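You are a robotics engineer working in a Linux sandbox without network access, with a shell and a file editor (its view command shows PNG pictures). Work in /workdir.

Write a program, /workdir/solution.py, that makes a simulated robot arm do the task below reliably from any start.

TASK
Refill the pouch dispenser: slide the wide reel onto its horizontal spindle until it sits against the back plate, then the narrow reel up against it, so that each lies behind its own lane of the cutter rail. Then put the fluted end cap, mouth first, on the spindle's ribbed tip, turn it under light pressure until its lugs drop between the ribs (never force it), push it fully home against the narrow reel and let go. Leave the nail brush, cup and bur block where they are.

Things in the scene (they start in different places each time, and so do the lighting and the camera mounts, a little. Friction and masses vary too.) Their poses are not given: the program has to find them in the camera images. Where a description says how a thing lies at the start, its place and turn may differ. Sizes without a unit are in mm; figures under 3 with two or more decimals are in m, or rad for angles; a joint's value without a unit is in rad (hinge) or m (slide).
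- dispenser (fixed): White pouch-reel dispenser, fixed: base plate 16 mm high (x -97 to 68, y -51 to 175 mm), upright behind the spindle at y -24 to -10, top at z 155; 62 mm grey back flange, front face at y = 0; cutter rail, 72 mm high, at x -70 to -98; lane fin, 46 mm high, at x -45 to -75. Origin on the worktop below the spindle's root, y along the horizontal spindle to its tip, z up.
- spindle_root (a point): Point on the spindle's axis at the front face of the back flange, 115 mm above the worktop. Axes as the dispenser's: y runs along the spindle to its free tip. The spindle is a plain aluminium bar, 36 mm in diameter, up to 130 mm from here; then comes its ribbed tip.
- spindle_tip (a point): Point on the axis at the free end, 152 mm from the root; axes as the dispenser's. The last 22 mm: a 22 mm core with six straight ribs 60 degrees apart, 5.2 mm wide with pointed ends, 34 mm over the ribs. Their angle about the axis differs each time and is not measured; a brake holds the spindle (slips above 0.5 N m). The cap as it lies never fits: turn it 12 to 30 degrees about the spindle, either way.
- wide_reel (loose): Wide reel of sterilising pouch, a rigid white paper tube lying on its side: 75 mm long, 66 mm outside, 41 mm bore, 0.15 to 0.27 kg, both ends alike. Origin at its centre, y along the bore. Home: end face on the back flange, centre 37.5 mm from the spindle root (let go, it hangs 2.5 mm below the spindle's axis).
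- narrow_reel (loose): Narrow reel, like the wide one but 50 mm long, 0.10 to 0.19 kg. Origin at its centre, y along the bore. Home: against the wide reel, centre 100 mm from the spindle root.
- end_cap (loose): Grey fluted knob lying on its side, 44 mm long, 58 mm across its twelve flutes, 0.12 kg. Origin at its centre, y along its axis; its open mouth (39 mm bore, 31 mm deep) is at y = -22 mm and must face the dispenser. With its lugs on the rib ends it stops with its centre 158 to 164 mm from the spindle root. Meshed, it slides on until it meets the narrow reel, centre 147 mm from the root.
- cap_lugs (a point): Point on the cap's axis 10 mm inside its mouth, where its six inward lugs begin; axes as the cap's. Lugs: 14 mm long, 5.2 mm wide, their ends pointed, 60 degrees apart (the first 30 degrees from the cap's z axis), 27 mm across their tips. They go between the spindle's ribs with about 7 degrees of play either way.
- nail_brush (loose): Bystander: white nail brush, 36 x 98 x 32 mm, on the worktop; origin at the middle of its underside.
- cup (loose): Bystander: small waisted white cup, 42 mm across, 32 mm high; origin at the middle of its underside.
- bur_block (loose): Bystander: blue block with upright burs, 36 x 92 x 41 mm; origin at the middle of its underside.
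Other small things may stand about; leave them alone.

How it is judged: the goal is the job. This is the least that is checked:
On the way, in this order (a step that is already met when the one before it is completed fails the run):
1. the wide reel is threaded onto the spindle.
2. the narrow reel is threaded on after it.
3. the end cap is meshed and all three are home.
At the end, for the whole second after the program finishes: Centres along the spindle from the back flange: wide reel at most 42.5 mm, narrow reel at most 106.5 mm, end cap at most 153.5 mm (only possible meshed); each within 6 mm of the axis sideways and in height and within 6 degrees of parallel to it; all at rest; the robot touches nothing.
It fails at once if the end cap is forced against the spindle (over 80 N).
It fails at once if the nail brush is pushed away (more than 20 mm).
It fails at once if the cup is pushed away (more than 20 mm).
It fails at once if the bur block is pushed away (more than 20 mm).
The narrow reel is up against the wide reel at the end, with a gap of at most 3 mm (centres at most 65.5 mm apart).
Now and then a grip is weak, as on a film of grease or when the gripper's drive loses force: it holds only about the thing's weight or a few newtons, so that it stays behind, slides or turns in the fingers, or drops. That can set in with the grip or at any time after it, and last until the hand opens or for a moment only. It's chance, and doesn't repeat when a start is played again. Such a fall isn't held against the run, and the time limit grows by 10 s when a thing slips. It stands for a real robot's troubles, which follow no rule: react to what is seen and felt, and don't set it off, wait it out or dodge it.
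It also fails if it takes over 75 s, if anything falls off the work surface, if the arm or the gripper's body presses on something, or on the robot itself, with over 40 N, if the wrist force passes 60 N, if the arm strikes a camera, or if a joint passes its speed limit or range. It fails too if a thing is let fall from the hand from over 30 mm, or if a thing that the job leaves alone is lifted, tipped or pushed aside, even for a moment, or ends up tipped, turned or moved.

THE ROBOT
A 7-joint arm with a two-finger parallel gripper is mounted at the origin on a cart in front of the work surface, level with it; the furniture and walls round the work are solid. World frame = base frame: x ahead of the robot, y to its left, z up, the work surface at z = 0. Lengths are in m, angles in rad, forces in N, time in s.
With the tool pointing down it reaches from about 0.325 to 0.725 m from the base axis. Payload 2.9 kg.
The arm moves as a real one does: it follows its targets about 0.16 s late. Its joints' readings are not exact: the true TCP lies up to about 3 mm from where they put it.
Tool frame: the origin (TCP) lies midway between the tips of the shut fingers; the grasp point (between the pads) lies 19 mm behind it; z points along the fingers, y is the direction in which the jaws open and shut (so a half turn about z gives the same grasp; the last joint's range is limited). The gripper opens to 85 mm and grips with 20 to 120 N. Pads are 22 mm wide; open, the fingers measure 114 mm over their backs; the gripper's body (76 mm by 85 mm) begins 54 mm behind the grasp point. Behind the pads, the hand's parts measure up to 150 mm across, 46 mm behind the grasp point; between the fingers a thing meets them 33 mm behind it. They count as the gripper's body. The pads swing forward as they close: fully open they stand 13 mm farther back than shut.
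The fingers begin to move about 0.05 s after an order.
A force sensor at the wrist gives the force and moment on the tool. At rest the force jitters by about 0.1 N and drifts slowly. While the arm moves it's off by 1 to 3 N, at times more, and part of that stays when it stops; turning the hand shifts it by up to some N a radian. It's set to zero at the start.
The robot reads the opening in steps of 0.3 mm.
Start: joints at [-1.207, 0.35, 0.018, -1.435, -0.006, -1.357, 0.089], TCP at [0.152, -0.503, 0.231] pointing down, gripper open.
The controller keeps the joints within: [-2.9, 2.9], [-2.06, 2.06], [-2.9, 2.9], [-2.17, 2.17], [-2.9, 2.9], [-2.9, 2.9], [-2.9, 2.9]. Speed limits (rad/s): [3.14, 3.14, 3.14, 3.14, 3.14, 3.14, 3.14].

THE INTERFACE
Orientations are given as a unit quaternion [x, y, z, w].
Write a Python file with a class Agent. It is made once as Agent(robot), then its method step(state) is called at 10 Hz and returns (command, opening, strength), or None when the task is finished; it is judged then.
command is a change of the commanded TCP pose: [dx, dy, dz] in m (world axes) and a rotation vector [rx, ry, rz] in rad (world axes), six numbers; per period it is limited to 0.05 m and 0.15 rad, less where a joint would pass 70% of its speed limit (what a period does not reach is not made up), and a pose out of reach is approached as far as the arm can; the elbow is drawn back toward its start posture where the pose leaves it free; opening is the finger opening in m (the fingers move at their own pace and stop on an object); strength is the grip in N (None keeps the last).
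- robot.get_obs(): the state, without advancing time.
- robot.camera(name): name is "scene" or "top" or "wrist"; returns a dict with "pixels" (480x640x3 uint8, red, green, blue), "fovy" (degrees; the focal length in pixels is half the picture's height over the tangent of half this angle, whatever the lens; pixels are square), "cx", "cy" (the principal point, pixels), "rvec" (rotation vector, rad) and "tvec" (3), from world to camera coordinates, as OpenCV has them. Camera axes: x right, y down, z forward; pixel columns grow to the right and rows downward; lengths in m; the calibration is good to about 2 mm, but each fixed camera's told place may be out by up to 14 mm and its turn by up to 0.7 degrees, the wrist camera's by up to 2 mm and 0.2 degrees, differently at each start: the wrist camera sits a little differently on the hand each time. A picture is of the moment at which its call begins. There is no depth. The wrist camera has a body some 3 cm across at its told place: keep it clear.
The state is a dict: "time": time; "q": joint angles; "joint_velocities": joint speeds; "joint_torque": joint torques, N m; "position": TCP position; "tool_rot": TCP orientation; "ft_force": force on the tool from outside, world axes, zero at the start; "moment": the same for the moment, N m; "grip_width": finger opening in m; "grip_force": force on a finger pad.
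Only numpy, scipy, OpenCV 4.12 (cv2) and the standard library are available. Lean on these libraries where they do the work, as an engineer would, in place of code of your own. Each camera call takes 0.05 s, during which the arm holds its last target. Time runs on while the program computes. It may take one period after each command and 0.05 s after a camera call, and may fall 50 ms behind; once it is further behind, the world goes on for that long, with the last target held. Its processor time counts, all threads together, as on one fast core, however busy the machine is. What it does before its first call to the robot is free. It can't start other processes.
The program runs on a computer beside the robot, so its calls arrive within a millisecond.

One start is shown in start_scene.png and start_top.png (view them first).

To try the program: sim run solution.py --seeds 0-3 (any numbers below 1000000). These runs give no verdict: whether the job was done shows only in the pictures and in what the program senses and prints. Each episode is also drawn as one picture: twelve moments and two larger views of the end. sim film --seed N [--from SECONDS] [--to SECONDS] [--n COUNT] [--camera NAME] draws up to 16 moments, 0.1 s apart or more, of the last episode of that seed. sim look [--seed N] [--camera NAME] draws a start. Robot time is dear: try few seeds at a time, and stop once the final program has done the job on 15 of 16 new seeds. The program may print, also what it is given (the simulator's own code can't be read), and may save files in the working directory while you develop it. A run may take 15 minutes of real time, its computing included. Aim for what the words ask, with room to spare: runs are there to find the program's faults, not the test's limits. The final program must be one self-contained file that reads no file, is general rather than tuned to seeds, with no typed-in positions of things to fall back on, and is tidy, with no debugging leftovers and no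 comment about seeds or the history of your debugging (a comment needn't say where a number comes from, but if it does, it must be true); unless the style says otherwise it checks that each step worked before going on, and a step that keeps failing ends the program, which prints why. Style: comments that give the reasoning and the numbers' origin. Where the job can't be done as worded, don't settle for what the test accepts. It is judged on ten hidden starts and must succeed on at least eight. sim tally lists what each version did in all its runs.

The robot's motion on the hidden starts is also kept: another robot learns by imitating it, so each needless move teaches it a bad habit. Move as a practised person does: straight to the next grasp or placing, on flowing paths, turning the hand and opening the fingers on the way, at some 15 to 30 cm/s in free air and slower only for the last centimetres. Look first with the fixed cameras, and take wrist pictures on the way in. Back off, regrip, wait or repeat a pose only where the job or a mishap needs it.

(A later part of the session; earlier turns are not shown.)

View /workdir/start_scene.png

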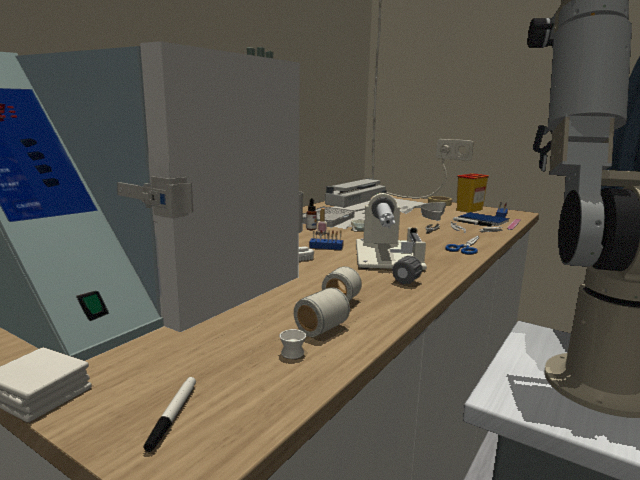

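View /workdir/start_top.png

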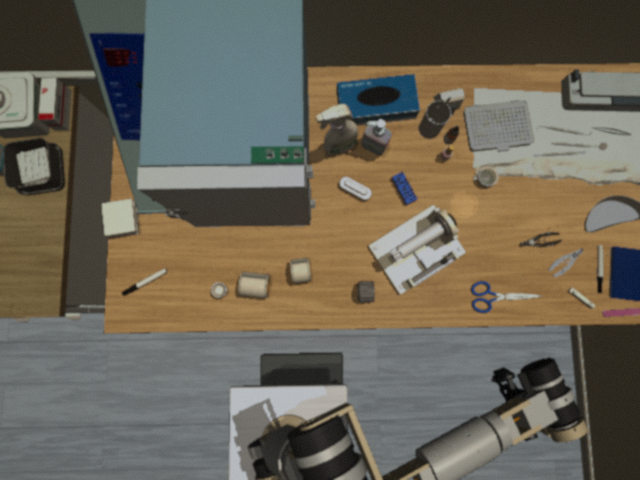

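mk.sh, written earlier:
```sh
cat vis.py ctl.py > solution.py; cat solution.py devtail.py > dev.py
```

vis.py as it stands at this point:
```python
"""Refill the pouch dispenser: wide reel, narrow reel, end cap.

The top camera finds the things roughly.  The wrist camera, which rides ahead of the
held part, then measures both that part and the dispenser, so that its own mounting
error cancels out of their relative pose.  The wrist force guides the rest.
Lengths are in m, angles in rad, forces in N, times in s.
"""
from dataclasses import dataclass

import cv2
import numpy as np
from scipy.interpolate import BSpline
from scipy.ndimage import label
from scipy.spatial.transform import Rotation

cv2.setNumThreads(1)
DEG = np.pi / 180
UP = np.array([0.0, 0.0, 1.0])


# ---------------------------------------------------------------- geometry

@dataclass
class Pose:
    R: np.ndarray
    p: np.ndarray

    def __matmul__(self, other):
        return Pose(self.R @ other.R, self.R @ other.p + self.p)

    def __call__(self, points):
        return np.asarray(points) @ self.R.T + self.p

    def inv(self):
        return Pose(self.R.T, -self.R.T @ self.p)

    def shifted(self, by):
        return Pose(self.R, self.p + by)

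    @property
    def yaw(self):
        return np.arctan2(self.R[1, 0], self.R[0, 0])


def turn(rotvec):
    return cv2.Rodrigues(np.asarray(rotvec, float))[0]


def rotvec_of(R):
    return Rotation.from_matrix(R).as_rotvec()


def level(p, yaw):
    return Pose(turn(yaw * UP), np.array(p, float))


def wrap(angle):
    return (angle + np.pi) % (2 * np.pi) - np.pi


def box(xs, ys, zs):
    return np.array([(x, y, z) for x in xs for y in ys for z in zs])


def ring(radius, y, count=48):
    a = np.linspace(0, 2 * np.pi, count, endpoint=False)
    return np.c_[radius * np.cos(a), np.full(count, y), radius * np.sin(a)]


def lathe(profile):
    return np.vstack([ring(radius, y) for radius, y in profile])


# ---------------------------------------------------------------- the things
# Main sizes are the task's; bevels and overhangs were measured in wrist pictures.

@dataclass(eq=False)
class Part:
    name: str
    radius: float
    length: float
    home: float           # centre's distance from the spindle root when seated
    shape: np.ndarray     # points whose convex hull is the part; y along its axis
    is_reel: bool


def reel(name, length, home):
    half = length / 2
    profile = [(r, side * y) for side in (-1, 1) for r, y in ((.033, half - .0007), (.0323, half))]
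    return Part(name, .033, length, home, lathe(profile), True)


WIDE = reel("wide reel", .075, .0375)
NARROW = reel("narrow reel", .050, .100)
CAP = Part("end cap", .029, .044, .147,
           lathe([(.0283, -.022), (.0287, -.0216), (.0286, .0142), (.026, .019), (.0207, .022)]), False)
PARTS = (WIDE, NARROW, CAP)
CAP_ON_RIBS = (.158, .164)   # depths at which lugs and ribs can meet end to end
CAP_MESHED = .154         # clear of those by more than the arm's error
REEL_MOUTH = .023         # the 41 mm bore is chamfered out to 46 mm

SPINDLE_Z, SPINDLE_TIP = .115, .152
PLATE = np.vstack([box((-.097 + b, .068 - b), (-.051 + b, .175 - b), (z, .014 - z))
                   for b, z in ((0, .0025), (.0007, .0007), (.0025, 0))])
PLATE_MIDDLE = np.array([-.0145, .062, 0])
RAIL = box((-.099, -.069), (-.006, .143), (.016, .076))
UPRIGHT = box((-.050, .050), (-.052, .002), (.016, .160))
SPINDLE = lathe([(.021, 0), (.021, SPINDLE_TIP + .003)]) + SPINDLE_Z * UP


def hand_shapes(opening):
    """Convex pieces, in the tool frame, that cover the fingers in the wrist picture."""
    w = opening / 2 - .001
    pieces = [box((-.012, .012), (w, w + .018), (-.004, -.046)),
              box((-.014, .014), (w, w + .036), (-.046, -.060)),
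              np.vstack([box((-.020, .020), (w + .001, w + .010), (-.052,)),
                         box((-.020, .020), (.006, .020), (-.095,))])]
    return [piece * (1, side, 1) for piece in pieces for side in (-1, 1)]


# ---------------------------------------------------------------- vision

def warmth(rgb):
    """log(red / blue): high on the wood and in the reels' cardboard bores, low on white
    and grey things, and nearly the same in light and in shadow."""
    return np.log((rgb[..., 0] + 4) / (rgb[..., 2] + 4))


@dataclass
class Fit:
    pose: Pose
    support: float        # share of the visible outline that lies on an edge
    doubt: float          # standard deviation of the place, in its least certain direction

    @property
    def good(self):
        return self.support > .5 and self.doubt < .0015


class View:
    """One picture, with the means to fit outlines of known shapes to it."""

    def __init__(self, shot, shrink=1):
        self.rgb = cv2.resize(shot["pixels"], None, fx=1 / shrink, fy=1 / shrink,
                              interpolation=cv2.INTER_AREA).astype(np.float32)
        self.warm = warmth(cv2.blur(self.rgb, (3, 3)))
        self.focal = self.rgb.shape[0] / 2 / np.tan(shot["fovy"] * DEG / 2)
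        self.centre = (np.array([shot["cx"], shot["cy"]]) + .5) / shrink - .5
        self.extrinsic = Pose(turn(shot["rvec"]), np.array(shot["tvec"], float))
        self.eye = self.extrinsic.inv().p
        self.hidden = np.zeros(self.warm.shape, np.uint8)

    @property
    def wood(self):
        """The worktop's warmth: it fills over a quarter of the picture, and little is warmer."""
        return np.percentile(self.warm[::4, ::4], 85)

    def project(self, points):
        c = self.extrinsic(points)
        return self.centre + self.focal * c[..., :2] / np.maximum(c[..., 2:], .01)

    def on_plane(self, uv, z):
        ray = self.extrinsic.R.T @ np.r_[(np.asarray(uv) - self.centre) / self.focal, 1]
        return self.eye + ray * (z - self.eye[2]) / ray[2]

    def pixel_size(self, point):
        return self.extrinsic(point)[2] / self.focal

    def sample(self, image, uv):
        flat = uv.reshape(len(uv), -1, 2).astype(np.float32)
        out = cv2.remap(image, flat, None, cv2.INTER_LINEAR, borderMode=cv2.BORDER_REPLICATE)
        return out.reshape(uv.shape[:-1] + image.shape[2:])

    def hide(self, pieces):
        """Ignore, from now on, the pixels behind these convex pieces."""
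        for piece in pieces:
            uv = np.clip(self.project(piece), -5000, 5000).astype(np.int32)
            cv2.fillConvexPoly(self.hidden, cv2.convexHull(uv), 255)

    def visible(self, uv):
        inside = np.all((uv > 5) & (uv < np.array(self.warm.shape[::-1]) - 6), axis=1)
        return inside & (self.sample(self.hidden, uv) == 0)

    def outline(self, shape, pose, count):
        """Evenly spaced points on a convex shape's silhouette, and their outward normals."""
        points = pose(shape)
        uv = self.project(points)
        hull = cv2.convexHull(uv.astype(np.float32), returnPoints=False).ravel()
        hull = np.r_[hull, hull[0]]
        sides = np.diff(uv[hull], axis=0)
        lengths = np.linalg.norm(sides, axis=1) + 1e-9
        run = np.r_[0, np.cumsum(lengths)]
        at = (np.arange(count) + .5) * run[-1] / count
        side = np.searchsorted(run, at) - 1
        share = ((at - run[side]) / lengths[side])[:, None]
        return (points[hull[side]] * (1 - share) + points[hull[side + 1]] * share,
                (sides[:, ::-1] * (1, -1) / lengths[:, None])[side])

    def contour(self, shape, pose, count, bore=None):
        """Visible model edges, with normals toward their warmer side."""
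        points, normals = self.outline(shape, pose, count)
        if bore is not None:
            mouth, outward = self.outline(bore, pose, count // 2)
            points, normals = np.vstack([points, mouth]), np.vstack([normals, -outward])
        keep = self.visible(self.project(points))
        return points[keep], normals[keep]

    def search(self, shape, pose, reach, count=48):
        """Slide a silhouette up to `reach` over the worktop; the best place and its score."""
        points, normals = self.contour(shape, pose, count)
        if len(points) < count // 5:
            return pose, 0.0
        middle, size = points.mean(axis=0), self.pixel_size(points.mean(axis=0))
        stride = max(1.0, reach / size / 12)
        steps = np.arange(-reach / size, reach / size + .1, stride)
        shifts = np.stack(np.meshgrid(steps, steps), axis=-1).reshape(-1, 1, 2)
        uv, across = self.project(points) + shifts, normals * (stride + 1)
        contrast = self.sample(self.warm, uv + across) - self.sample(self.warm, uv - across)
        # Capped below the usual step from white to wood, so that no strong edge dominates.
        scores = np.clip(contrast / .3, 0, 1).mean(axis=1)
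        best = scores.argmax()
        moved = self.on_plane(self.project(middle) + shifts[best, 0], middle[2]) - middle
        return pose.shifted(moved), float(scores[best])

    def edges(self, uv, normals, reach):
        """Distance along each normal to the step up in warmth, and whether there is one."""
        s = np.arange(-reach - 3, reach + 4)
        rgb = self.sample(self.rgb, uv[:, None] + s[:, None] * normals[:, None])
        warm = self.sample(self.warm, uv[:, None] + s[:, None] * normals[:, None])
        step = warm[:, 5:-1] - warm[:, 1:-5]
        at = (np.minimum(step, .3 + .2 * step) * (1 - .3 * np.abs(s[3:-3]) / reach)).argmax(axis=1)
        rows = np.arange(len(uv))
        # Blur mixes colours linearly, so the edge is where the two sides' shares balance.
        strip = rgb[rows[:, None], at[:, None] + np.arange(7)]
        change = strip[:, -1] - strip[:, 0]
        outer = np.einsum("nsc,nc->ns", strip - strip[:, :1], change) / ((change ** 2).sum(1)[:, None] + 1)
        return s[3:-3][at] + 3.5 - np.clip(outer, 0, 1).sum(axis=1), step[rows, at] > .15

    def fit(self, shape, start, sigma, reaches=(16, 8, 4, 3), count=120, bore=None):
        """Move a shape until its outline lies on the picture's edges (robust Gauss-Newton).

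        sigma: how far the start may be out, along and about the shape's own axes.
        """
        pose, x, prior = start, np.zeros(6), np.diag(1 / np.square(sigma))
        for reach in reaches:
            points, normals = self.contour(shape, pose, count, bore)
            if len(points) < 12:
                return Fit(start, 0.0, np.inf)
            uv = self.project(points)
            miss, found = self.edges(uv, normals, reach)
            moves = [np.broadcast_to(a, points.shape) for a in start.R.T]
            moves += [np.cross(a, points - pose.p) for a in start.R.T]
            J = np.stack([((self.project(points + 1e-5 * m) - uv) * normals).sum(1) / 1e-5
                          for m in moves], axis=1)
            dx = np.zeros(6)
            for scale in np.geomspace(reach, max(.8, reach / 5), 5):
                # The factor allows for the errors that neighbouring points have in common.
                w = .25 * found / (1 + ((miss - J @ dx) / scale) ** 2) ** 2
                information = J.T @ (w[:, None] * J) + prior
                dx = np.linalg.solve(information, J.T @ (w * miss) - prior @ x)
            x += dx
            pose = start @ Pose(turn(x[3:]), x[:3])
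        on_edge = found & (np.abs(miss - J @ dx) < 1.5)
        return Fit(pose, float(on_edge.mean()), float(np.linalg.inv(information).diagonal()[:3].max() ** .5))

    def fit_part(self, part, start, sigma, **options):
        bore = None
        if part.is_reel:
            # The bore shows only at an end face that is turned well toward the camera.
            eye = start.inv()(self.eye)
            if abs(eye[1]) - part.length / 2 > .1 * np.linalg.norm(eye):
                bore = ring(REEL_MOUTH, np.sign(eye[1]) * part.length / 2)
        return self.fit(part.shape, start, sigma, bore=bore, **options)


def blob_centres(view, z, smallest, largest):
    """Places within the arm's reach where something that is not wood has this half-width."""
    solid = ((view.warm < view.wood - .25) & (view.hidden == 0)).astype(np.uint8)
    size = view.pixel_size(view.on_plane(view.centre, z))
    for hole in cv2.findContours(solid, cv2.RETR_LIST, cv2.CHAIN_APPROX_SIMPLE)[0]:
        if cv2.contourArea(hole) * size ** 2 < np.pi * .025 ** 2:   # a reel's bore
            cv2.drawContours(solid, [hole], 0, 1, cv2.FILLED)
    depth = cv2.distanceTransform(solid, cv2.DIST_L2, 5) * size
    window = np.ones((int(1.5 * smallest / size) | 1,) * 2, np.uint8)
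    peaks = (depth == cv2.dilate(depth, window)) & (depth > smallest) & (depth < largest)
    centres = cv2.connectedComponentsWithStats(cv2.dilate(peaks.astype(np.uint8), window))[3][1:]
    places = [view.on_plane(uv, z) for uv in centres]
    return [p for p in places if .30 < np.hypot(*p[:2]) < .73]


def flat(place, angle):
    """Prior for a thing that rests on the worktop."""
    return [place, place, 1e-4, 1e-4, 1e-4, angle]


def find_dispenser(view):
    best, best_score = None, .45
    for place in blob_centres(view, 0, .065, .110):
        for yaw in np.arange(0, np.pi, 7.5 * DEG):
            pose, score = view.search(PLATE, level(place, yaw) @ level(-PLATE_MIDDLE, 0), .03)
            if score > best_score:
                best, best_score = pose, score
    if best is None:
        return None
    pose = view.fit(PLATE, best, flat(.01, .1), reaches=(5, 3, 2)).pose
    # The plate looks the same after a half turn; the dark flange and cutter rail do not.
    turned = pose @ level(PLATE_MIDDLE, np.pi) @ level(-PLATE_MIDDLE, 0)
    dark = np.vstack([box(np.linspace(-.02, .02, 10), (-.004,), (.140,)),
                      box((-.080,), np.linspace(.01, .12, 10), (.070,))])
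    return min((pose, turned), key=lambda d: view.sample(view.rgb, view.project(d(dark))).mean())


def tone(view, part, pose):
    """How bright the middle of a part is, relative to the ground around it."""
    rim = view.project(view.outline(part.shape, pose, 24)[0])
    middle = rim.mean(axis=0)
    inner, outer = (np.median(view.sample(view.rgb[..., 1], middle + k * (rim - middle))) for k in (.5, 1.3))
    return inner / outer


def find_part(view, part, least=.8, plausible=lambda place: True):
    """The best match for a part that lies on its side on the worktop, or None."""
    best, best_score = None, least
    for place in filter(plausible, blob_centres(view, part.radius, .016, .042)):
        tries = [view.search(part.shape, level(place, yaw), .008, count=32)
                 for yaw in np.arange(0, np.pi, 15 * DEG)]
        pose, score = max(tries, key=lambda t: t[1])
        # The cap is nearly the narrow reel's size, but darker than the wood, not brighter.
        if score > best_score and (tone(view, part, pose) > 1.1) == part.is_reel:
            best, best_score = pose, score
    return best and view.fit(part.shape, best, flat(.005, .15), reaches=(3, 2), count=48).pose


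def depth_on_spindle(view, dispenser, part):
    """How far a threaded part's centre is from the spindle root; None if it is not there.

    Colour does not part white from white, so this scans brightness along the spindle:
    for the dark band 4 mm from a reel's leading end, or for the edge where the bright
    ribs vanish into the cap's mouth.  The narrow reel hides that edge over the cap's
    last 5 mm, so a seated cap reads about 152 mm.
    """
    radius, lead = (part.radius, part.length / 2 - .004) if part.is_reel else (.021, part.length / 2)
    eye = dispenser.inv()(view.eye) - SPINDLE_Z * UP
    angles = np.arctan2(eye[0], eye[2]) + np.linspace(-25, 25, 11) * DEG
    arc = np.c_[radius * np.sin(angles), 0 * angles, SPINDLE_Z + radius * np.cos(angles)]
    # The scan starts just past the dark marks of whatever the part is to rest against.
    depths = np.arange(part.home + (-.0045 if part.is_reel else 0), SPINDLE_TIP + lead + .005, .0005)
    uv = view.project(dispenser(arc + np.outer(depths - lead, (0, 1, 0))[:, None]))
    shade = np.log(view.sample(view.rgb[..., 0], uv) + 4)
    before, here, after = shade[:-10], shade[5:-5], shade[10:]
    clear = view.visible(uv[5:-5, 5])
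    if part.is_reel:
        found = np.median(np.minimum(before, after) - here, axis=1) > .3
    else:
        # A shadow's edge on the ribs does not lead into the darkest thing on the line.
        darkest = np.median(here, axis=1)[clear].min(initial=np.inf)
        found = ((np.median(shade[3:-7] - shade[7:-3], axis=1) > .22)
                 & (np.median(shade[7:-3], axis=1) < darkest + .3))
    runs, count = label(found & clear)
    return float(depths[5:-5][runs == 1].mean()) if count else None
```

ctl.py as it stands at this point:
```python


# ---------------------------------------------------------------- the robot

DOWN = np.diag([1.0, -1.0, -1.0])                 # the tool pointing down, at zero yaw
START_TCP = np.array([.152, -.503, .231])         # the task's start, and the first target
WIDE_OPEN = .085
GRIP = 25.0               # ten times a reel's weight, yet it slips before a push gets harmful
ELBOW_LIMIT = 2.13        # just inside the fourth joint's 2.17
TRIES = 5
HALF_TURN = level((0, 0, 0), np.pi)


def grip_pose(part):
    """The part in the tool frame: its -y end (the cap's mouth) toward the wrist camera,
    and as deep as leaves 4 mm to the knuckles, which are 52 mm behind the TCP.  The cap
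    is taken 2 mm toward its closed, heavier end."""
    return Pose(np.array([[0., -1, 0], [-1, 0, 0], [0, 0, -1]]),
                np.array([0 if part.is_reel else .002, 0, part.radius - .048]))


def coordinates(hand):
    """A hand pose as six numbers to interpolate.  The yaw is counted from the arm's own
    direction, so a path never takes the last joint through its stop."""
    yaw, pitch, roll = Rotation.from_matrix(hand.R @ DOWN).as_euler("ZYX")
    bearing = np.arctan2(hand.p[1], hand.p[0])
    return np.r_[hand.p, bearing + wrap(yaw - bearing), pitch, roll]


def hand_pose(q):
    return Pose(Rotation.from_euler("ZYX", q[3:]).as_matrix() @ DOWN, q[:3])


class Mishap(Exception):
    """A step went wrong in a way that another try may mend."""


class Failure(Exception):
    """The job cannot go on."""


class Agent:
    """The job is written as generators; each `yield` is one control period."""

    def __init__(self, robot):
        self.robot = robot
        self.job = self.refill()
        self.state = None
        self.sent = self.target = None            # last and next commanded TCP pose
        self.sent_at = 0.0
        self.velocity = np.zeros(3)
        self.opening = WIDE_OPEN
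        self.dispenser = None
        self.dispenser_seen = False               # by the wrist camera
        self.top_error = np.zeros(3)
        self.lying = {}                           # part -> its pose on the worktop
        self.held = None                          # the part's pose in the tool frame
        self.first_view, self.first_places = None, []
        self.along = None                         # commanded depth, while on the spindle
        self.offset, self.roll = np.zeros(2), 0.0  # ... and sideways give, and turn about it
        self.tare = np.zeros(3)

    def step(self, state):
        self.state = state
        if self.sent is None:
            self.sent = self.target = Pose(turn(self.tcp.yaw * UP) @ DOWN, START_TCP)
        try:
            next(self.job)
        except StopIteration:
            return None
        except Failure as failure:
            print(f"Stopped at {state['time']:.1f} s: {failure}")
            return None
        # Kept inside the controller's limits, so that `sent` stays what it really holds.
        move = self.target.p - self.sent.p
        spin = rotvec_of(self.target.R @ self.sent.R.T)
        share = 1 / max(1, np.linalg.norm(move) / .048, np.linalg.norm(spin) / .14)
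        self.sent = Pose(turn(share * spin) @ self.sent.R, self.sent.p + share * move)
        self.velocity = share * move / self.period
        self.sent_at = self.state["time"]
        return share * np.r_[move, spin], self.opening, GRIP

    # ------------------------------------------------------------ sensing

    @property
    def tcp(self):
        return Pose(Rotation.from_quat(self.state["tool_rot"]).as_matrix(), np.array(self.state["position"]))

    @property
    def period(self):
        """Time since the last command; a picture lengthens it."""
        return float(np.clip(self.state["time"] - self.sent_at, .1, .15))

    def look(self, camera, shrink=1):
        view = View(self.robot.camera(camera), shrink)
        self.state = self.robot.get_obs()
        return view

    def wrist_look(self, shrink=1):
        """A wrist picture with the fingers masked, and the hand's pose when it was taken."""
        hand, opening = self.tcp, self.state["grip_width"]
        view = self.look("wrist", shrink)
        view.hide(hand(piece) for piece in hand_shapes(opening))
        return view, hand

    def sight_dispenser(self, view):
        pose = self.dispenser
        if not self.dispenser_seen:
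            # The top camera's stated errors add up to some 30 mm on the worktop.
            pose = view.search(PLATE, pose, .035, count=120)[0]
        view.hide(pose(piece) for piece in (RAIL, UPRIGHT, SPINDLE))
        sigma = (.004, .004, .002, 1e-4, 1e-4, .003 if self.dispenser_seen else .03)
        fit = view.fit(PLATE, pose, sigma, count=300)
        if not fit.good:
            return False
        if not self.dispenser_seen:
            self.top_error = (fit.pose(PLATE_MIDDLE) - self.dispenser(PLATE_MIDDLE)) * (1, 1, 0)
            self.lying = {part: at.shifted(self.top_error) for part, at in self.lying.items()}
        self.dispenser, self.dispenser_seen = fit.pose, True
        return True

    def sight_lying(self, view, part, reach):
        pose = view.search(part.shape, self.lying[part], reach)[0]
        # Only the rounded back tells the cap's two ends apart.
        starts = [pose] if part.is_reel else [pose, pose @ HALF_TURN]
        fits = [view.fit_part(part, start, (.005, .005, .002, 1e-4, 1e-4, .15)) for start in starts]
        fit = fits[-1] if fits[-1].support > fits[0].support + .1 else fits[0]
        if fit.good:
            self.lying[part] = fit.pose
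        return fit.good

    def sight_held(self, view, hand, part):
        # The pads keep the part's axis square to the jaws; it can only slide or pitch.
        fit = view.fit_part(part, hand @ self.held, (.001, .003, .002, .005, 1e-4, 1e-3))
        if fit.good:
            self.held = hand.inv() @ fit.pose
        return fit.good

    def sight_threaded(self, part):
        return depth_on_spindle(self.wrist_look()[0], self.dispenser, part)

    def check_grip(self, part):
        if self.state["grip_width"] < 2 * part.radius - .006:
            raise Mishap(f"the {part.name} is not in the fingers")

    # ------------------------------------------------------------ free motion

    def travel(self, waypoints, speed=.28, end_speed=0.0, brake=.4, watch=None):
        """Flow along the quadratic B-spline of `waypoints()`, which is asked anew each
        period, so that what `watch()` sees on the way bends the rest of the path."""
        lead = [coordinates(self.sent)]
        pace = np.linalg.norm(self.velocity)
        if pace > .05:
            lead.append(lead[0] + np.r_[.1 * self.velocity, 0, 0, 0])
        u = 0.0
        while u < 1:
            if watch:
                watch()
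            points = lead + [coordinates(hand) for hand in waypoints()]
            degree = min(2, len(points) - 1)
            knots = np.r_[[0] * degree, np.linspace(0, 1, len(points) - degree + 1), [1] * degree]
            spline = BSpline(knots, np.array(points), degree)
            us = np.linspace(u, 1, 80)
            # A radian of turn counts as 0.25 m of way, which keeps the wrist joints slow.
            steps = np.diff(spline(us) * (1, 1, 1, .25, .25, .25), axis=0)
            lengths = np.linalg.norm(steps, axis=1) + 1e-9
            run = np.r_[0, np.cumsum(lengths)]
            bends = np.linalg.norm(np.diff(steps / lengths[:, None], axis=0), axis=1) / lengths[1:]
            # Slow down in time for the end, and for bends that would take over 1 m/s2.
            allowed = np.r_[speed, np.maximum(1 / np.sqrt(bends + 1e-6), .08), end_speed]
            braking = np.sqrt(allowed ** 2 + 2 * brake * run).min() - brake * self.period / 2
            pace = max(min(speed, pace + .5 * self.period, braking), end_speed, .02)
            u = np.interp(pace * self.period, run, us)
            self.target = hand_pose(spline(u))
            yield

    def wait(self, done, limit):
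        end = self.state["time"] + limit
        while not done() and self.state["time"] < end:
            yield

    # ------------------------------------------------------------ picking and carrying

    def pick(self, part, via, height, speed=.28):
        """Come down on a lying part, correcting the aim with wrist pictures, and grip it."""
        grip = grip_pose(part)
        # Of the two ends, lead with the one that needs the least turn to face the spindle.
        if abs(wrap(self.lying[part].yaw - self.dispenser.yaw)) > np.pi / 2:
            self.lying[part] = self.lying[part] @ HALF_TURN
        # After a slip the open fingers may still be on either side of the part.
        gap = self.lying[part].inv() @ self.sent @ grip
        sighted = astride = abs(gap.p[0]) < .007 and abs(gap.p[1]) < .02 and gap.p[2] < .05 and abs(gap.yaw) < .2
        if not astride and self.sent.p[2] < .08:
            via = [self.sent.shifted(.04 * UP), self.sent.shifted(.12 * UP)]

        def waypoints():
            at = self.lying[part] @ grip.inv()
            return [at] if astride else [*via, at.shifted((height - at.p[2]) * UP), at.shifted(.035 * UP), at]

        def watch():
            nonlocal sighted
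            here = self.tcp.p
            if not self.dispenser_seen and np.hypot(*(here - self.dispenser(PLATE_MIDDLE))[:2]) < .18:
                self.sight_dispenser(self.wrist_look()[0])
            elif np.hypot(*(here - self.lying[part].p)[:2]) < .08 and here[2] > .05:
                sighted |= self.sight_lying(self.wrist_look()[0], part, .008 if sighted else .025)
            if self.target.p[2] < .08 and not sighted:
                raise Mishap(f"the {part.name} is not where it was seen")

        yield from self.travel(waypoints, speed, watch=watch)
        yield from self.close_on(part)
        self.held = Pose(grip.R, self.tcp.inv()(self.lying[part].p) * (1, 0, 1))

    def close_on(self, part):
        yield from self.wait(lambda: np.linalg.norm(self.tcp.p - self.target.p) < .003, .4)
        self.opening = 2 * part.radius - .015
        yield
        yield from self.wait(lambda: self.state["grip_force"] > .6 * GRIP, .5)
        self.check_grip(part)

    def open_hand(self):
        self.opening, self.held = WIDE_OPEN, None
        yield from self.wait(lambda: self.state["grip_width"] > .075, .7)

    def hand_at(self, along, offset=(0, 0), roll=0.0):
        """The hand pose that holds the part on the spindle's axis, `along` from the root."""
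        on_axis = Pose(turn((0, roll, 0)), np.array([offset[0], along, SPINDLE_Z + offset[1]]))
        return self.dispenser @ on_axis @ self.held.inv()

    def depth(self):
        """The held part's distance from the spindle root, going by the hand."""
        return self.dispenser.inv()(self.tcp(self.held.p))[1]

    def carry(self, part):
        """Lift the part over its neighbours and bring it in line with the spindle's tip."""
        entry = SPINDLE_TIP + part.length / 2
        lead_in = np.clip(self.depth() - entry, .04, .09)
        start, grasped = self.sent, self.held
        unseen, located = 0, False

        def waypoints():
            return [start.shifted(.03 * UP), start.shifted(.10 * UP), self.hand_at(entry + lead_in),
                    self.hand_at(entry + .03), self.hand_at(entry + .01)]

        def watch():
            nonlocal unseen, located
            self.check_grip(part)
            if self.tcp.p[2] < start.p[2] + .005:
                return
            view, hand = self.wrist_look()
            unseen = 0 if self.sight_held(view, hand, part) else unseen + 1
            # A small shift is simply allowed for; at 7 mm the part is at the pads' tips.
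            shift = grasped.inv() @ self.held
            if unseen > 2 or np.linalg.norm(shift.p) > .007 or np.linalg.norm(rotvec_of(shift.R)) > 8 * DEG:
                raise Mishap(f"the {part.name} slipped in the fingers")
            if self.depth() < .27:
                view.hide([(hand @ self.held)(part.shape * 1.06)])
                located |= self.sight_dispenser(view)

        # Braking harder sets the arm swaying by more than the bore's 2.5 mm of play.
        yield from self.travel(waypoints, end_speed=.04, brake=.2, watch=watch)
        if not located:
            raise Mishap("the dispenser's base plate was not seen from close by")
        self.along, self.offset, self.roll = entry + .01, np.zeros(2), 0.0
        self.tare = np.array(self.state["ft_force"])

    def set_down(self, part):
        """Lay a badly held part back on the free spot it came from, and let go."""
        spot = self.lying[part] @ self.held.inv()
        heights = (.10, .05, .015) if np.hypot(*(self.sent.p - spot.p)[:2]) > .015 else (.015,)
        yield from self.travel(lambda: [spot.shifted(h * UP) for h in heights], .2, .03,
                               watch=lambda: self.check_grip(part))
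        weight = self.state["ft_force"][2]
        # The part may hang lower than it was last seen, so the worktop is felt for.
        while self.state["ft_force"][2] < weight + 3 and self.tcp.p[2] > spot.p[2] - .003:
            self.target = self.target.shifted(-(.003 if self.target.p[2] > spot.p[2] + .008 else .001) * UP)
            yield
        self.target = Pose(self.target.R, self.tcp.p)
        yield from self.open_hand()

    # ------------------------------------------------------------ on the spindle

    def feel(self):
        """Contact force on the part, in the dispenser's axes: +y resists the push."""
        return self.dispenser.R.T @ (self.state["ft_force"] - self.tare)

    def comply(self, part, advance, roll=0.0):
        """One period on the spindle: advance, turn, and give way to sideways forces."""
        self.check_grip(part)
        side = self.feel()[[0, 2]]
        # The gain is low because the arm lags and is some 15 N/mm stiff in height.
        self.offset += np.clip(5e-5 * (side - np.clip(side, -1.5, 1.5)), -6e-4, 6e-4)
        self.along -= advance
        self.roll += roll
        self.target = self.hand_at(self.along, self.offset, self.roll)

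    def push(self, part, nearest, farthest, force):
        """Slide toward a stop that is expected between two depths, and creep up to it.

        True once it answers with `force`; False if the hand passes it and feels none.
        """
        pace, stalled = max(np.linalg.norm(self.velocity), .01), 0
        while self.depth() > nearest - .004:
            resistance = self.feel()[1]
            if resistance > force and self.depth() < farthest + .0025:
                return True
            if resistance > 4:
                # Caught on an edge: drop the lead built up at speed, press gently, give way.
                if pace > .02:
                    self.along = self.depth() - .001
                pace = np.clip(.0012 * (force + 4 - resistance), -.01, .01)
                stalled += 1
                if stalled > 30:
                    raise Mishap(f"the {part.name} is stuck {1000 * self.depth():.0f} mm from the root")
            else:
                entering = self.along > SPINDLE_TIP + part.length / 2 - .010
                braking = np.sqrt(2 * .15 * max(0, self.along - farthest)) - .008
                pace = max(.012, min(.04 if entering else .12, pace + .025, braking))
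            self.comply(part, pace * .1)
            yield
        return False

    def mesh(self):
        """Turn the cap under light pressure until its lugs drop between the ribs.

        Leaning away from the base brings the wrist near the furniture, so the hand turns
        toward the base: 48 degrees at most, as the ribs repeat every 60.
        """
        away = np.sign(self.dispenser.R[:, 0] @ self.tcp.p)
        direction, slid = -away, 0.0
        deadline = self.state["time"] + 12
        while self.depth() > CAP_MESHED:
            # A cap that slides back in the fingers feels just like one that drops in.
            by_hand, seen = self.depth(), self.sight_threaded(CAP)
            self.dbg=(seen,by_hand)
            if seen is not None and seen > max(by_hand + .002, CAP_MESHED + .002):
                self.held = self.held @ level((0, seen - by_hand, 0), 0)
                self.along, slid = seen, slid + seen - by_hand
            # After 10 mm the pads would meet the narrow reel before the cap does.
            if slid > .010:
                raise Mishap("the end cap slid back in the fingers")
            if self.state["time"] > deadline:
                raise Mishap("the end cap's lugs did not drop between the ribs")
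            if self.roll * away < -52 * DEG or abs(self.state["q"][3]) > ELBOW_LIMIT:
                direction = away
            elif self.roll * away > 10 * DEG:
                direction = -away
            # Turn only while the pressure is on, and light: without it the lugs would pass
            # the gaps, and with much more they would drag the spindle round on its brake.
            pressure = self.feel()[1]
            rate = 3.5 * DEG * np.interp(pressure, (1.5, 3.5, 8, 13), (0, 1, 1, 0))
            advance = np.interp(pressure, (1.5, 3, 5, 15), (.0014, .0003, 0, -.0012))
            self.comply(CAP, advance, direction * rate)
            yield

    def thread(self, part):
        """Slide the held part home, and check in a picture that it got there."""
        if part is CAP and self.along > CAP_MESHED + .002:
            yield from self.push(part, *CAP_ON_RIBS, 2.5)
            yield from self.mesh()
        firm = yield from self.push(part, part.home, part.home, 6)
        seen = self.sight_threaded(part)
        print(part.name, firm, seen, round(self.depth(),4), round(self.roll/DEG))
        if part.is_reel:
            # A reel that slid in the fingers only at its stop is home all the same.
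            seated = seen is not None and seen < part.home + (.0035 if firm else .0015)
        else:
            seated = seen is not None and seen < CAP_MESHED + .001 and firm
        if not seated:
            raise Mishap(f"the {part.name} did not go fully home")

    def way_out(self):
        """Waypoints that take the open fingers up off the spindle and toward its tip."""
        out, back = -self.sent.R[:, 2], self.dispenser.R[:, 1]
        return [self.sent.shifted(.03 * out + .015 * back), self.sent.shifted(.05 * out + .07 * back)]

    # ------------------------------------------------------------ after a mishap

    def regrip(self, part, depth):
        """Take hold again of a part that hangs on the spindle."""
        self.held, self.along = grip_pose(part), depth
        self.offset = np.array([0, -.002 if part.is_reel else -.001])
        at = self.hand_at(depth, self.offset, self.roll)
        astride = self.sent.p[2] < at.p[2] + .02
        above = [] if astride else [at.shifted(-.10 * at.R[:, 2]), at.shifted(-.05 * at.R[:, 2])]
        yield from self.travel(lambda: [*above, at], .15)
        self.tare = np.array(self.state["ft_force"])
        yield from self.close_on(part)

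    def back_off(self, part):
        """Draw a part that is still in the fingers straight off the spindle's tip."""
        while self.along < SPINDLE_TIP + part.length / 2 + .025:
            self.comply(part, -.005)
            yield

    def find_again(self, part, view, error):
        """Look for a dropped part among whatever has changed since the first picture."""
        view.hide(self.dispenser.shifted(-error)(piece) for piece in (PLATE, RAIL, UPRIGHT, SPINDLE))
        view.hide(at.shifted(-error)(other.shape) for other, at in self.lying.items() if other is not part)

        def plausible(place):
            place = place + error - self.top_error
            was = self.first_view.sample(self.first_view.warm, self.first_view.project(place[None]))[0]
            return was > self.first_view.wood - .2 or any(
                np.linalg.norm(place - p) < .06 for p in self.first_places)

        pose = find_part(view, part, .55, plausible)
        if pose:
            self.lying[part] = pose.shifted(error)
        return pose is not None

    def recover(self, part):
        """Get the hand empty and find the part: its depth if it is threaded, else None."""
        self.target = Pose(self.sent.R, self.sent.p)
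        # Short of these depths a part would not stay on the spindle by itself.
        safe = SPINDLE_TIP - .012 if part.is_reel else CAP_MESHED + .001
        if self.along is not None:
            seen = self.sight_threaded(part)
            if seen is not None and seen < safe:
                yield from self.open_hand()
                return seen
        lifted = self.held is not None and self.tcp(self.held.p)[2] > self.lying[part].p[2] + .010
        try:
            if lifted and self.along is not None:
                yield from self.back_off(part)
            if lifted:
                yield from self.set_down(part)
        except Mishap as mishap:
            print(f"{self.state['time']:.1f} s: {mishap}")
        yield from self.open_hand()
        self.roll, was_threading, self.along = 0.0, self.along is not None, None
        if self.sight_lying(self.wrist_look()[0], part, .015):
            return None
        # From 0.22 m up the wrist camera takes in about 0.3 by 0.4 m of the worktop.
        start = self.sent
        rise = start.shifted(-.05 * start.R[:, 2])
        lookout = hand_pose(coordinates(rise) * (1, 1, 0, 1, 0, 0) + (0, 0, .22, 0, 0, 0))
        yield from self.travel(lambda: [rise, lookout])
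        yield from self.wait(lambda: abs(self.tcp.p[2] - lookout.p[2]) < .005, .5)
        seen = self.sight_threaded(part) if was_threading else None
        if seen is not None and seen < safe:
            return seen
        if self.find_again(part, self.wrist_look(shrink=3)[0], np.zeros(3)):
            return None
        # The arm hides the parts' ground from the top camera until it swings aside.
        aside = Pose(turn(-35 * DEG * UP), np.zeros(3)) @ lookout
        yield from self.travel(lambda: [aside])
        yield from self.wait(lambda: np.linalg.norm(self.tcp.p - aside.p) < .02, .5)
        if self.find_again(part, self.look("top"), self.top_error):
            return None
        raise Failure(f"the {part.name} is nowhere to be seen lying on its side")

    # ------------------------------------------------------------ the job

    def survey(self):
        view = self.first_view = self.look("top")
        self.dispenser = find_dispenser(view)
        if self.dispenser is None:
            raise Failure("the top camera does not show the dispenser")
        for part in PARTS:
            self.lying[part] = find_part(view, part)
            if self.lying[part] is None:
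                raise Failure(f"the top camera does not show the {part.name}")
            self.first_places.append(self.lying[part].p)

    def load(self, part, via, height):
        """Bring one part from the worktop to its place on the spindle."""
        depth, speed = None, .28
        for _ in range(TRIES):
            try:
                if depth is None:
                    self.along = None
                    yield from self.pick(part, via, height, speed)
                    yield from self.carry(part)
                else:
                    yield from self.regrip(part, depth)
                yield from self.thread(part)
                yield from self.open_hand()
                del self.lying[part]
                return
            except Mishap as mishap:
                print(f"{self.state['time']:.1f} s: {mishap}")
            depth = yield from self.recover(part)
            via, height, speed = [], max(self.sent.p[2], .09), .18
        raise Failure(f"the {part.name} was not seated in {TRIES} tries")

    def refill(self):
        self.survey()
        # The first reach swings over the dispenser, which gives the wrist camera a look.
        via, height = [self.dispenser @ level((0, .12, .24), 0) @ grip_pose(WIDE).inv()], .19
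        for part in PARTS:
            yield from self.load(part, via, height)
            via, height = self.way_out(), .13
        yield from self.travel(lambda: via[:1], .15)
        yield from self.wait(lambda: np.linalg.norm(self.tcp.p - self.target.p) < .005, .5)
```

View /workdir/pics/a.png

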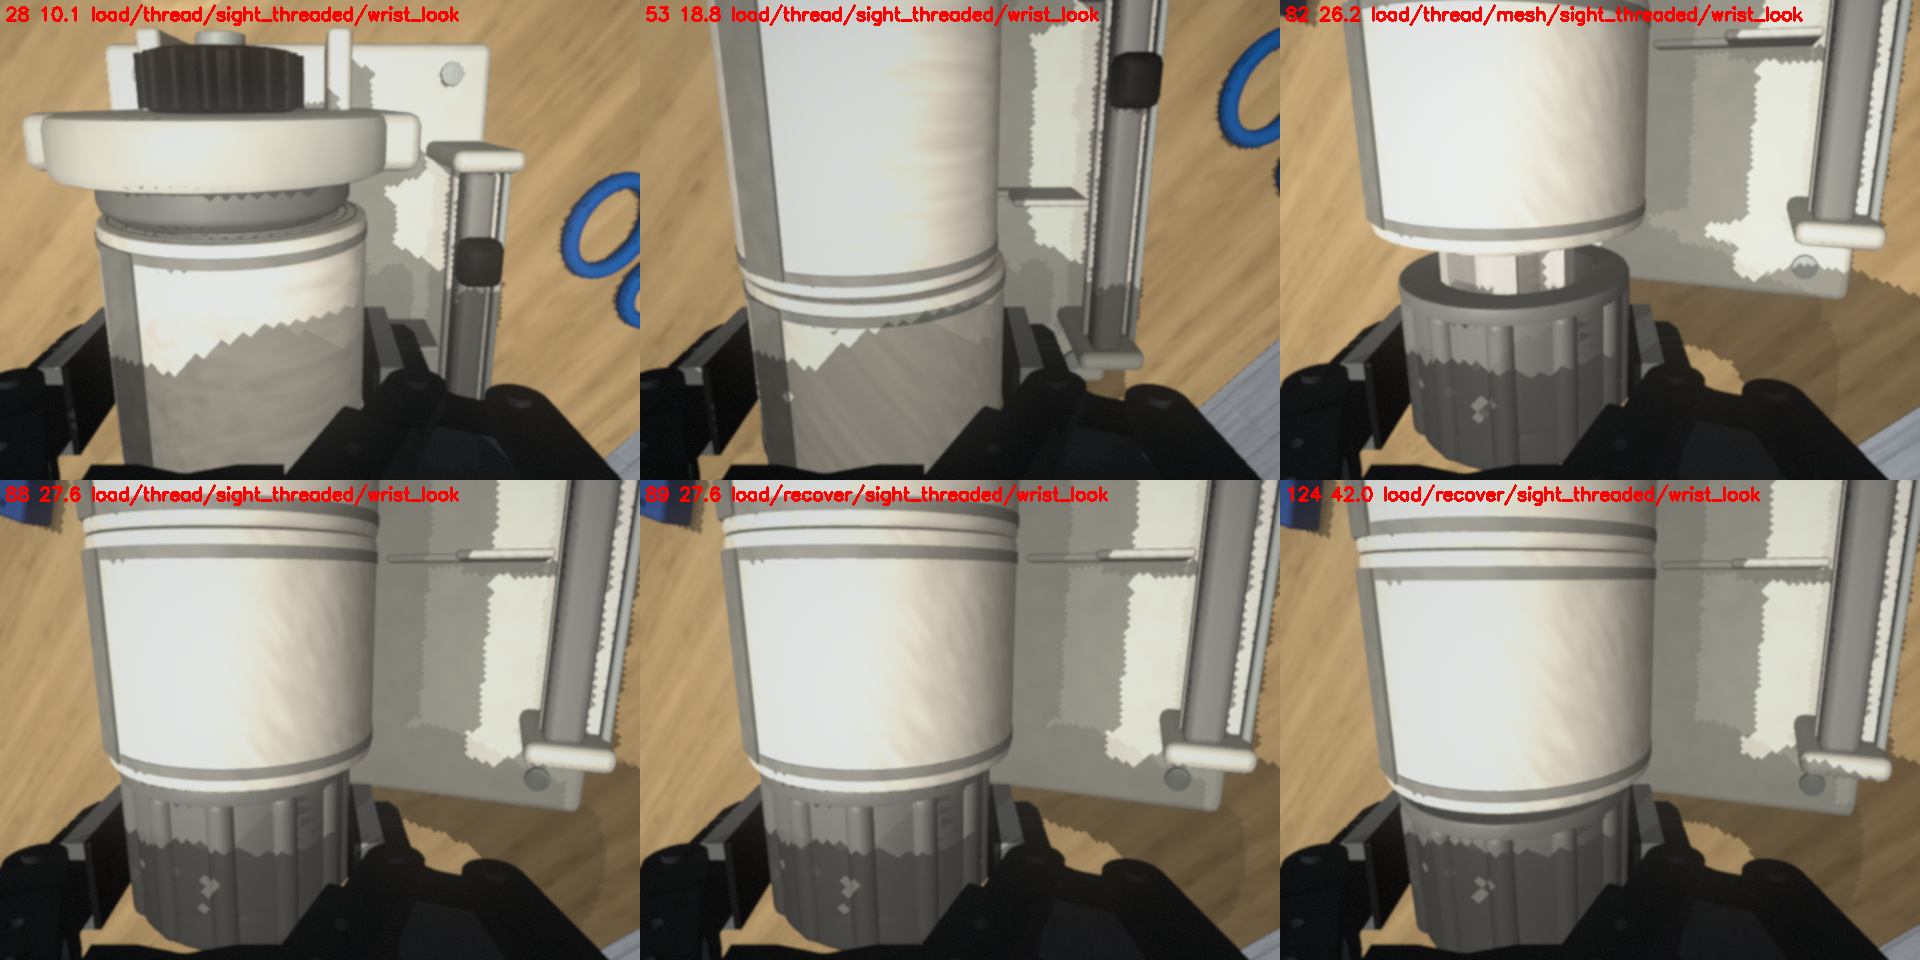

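```bash
cd /workdir; python3 - <<'E'
s=open('vis.py').read()
i=s.index("def depth_on_spindle")
s=s[:i]+'''def depth_on_spindle(view, dispenser, part, expected):
    """How far a threaded part's centre is from the spindle root; None if it is not there.

    Colour does not part white from white, so this scans brightness along the spindle:
    for the dark band 4 mm from a reel's leading end, or for the edge where the bright
    ribs vanish into the cap's mouth.  The narrow reel hides that edge over the cap's
    last few millimetres, so a seated cap reads CAP_HIDDEN.
    """
    radius, lead = (part.radius, part.length / 2 - .004) if part.is_reel else (.021, part.length / 2)
    eye = dispenser.inv()(view.eye) - SPINDLE_Z * UP
    angles = np.arctan2(eye[0], eye[2]) + np.linspace(-25, 25, 11) * DEG
    arc = np.c_[radius * np.sin(angles), 0 * angles, SPINDLE_Z + radius * np.cos(angles)]
    # The scan starts just past the dark marks of whatever the part is to rest against.
    first, last = (part.home - .002, SPINDLE_TIP + lead) if part.is_reel else (part.home + .002, .172)
    scan = np.arange(first - .0025, last + .0025, .0005)
    uv = view.project(dispenser(arc + np.outer(scan - lead, (0, 1, 0))[:, None]))
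    shade = np.log(view.sample(view.rgb[..., 0], uv) + 4)
    depths, clear = scan[5:-5], view.visible(uv[5:-5, 5])
    if part.is_reel:
        found = np.median(np.minimum(shade[:-10], shade[10:]) - shade[5:-5], axis=1) > .3
    else:
        # Shadows have edges too: one counts if it is where the cap should be, or if it
        # leads into the darkest thing on the line, as the edge of the cap's face does.
        before, after = shade[3:-7], shade[7:-3]
        level_after = np.median(after, axis=1)
        dark = level_after < level_after[clear].min(initial=np.inf) + .3
        due = np.abs(depths - max(expected, CAP_HIDDEN)) < .002
        found = (np.median(before - after, axis=1) > .25) & (dark | due)
    runs, count = label(found & clear)
    return float(depths[runs == 1].mean()) if count else None
'''
s=s.replace("REEL_MOUTH = .023","CAP_HIDDEN = .1515        # the depth a seated cap reads in the wrist picture\nREEL_MOUTH = .023")
open('vis.py','w').write(s)
s=open('ctl.py').read()
s=s.replace("self.dispenser, part)\n\n    def check_grip","self.dispenser, part, expected)\n\n    def check_grip").replace("def sight_threaded(self, part):","def sight_threaded(self, part, expected):")
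s=s.replace("by_hand, seen = self.depth(), self.sight_threaded(CAP)","by_hand = self.depth()\n            seen = self.sight_threaded(CAP, by_hand)")
s=s.replace("        seen = self.sight_threaded(part)\n        print","        seen = self.sight_threaded(part, part.home)\n        print")
s=s.replace('''            seen = self.sight_threaded(part)
            if seen is not None and seen < safe:''','''            seen = self.sight_threaded(part, self.along)
            if seen is not None and seen < safe:''')
s=s.replace('''        self.roll, was_threading, self.along = 0.0, self.along is not None, None
''','''        self.roll, reached, self.along = 0.0, self.along, None
''').replace('''        seen = self.sight_threaded(part) if was_threading else None
        if seen is not None and seen < safe:
''','''        seen = reached and self.sight_threaded(part, reached)
        if seen:
''')
i=s.index("    def push(");j=s.index("    def mesh(")
s=s[:i]+'''    def push(self, part, nearest, farthest, force):
        """Slide toward a stop that is expected between two depths, and creep up to it.

        True once it answers with `force`; False if the hand passes it and feels none.
        """
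        pace, caught = max(np.linalg.norm(self.velocity), .01), 0
        while self.depth() > nearest - .004:
            resistance, near = self.feel()[1], self.depth() < farthest + .003
            if near and resistance > force:
                return True
            if not near and resistance > 4:
                # Caught on the tip or on the bar's shoulder.  A flat edge gives no hint
                # which way to go, so press lightly and circle until the mouth slips on.
                if pace > .02:
                    self.along = self.depth() - .002
                pace = np.clip(.0015 * (6 - resistance), -.015, .01)
                self.offset += self.circling(caught + 1) - self.circling(caught)
                caught += 1
                if caught > 40:
                    raise Mishap(f"the {part.name} is stuck {1000 * self.depth():.0f} mm from the root")
            else:
                entering = self.along - part.length / 2 > SHOULDER - .003
                braking = np.sqrt(2 * .15 * max(0, self.along - farthest)) - .008
                pace = max(.012, min(.05 if entering else .11, pace + .02, braking))
            self.comply(part, pace * .1)
            yield
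        return False

    @staticmethod
    def circling(periods):
        """A spiral of 1.2 s a turn.  It grows to 4 mm, half of which the joints' friction eats."""
        angle = periods * np.pi / 6
        return min(.0003 * periods, .004) * np.array([np.cos(angle), np.sin(angle)])

'''+s[j:]
open('ctl.py','w').write(s)
s=open('vis.py').read()
s=s.replace("SPINDLE_Z, SPINDLE_TIP = .115, .152","SPINDLE_Z, SPINDLE_TIP = .115, .152\nSHOULDER = .130           # where the ribs end and the plain bar begins")
open('vis.py','w').write(s)
E
sh mk.sh; cat dev.py > touch.py; cat >> touch.py <<'E'

_B=Agent
class Agent(_B):
    def probe(s,part):
        res=[]
        for ax in(1,0):
          r=[]
          for sg in(1,-1):
            for i in range(40):
                if -sg*s.feel()[2*ax]>3.5:break
                s.offset[ax]+=sg*.0006;s.target=s.hand_at(s.along,s.offset,s.roll);yield
            p=s.dispenser.inv()(s.tcp(s.held.p))*1000-[0,0,115];r.append(p[2*ax]);print('   ',p.round(1),s.feel().round(1))
            s.offset[ax]=0
          s.offset[ax]=np.mean(r)/1000
          for i in range(6): s.target=s.hand_at(s.along,s.offset,s.roll);yield
          res.append(np.round([np.mean(r),r[0]-r[1]],1))
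        print(part.name,'z,x centre/play',res);s.offset[:]=0
    def thread(s,part):
        if part is NARROW:
            yield from s.push(part,.122,.122,6);yield from s.probe(part)
        if part is CAP:
            yield from s.push(part,*CAP_ON_RIBS,2.5);yield from s.mesh()
            yield from s.push(part,.1535,.1535,6);s.along=.149;yield from s.probe(part)
            while s.depth()<.154: s.comply(part,-.001);yield
            s.offset[:]=(0,-.003);s.along=.155
            for i in range(5): s.target=s.hand_at(s.along,s.offset,s.roll);yield
        yield from super().thread(part)
E
sim run touch.py --seeds 9-11
```

```text
seed 9: ran (44.2 s, 0.1 s of it while the program computed)
  peaks (forces smoothed over 0.04 s; joint_speed as a share of its limit): {'wrist_N': 13.39, 'joint_speed': 0.41}
  printed:
    wide reel True 0.0395 0.0395 0
        [ -0.2 115.6   4.3] [ 0.2 -1.  -6.4]
        [  0.7 114.4  -0.9] [-0.2  2.5  8.5]
        [  3.3 115.5   1.9] [-3.6  1.7 -0.9]
        [ -2.  115.5   1.9] [5.1 1.5 0.6]
    narrow reel z,x centre/play [array([1.7, 5.2]), array([0.6, 5.3])]
    narrow reel True 0.10100000000000002 0.1021 0
        [  0.4 148.8   2.5] [ 0.2 -0.1 -4.2]
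        [ -0.2 148.9  -0.5] [-0.3  1.   9.6]
        [ -0.  149.2  -0.5] [-4.1  0.7 12.8]
        [ -0.5 149.1  -0.3] [ 3.6 -1.9  6.6]
    end cap z,x centre/play [array([1., 3.]), array([-0.2,  0.5])]
    end cap True 0.15175 0.1478 -19
    end t=42.8
    key 1818628
seed 10: ran (50.26 s, 0.11 s of it while the program computed)
  peaks (forces smoothed over 0.04 s; joint_speed as a share of its limit): {'wrist_N': 19.21, 'joint_speed': 0.36}
  printed:
    wide reel True 0.03825 0.0382 0
    14.6 s: the narrow reel slipped in the fingers
        [ -0.3 115.4   2.7] [-0.3 -0.6 -4.5]
        [-1.000e-01  1.148e+02 -2.200e+00] [0.1 0.6 4.7]
        [  3.1 113.9   1.1] [-3.8  1.   0.5]
        [ -2.1 116.7   0.5] [5.  2.  0.6]
    narrow reel z,x centre/play [array([0.3, 4.9]), array([0.5, 5.1])]
    narrow reel True 0.10075 0.1006 0
        [ -1.4 147.8   4.1] [ 5.1 -4.8 -7.6]
        [ -0.6 149.2   1.9] [-0.5  1.2  7.2]
        [ -0.3 149.1   1.7] [-4.1 -0.1 13. ]
        [ -1.4 151.6   2.4] [ 3.9 -2.7  2.4]
    end cap z,x centre/play [array([3. , 2.2]), array([-0.9,  1.1])]
    end cap True 0.15075 0.1458 -52
    end t=48.8
    key 1801000
seed 11: ran (43.3 s, 0.1 s of it while the program computed)
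  peaks (forces smoothed over 0.04 s; joint_speed as a share of its limit): {'wrist_N': 15.19, 'joint_speed': 0.38}
  printed:
    wide reel True 0.03825 0.0384 0
        [ -0.6 115.7   1.9] [ 0.3 -0.9 -7.1]
        [-1.000e-01  1.147e+02 -2.900e+00] [-0.6  2.2  7.8]
        [  3.4 115.8  -0.7] [-4.2  1.1 -2.4]
        [ -1.8 116.7  -0.3] [ 3.6  0.5 -0.7]
    narrow reel z,x centre/play [array([-0.5,  4.8]), array([0.8, 5.3])]
    narrow reel True 0.10125 0.101 0
        [ -0.4 148.6   1.7] [ 0.9 -1.5 -6.6]
        [ -0.4 149.2  -1.6] [-1.6  1.7  5.8]
        [  2.6 148.4  -0.5] [-5.8  1.9  1.4]
        [ -1.6 151.6   0.6] [ 6.4  1.1 -1.1]
    end cap z,x centre/play [array([0.1, 3.3]), array([0.5, 4.1])]
    end cap True 0.151 0.1475 -20
    end t=41.9
    key 1762618
seed 9 drawn, picture: /workdir/pics/film_33_9.png
seed 10 drawn, picture: /workdir/pics/film_33_10.png
seed 11 drawn, picture: /workdir/pics/film_33_11.png
3 run
```

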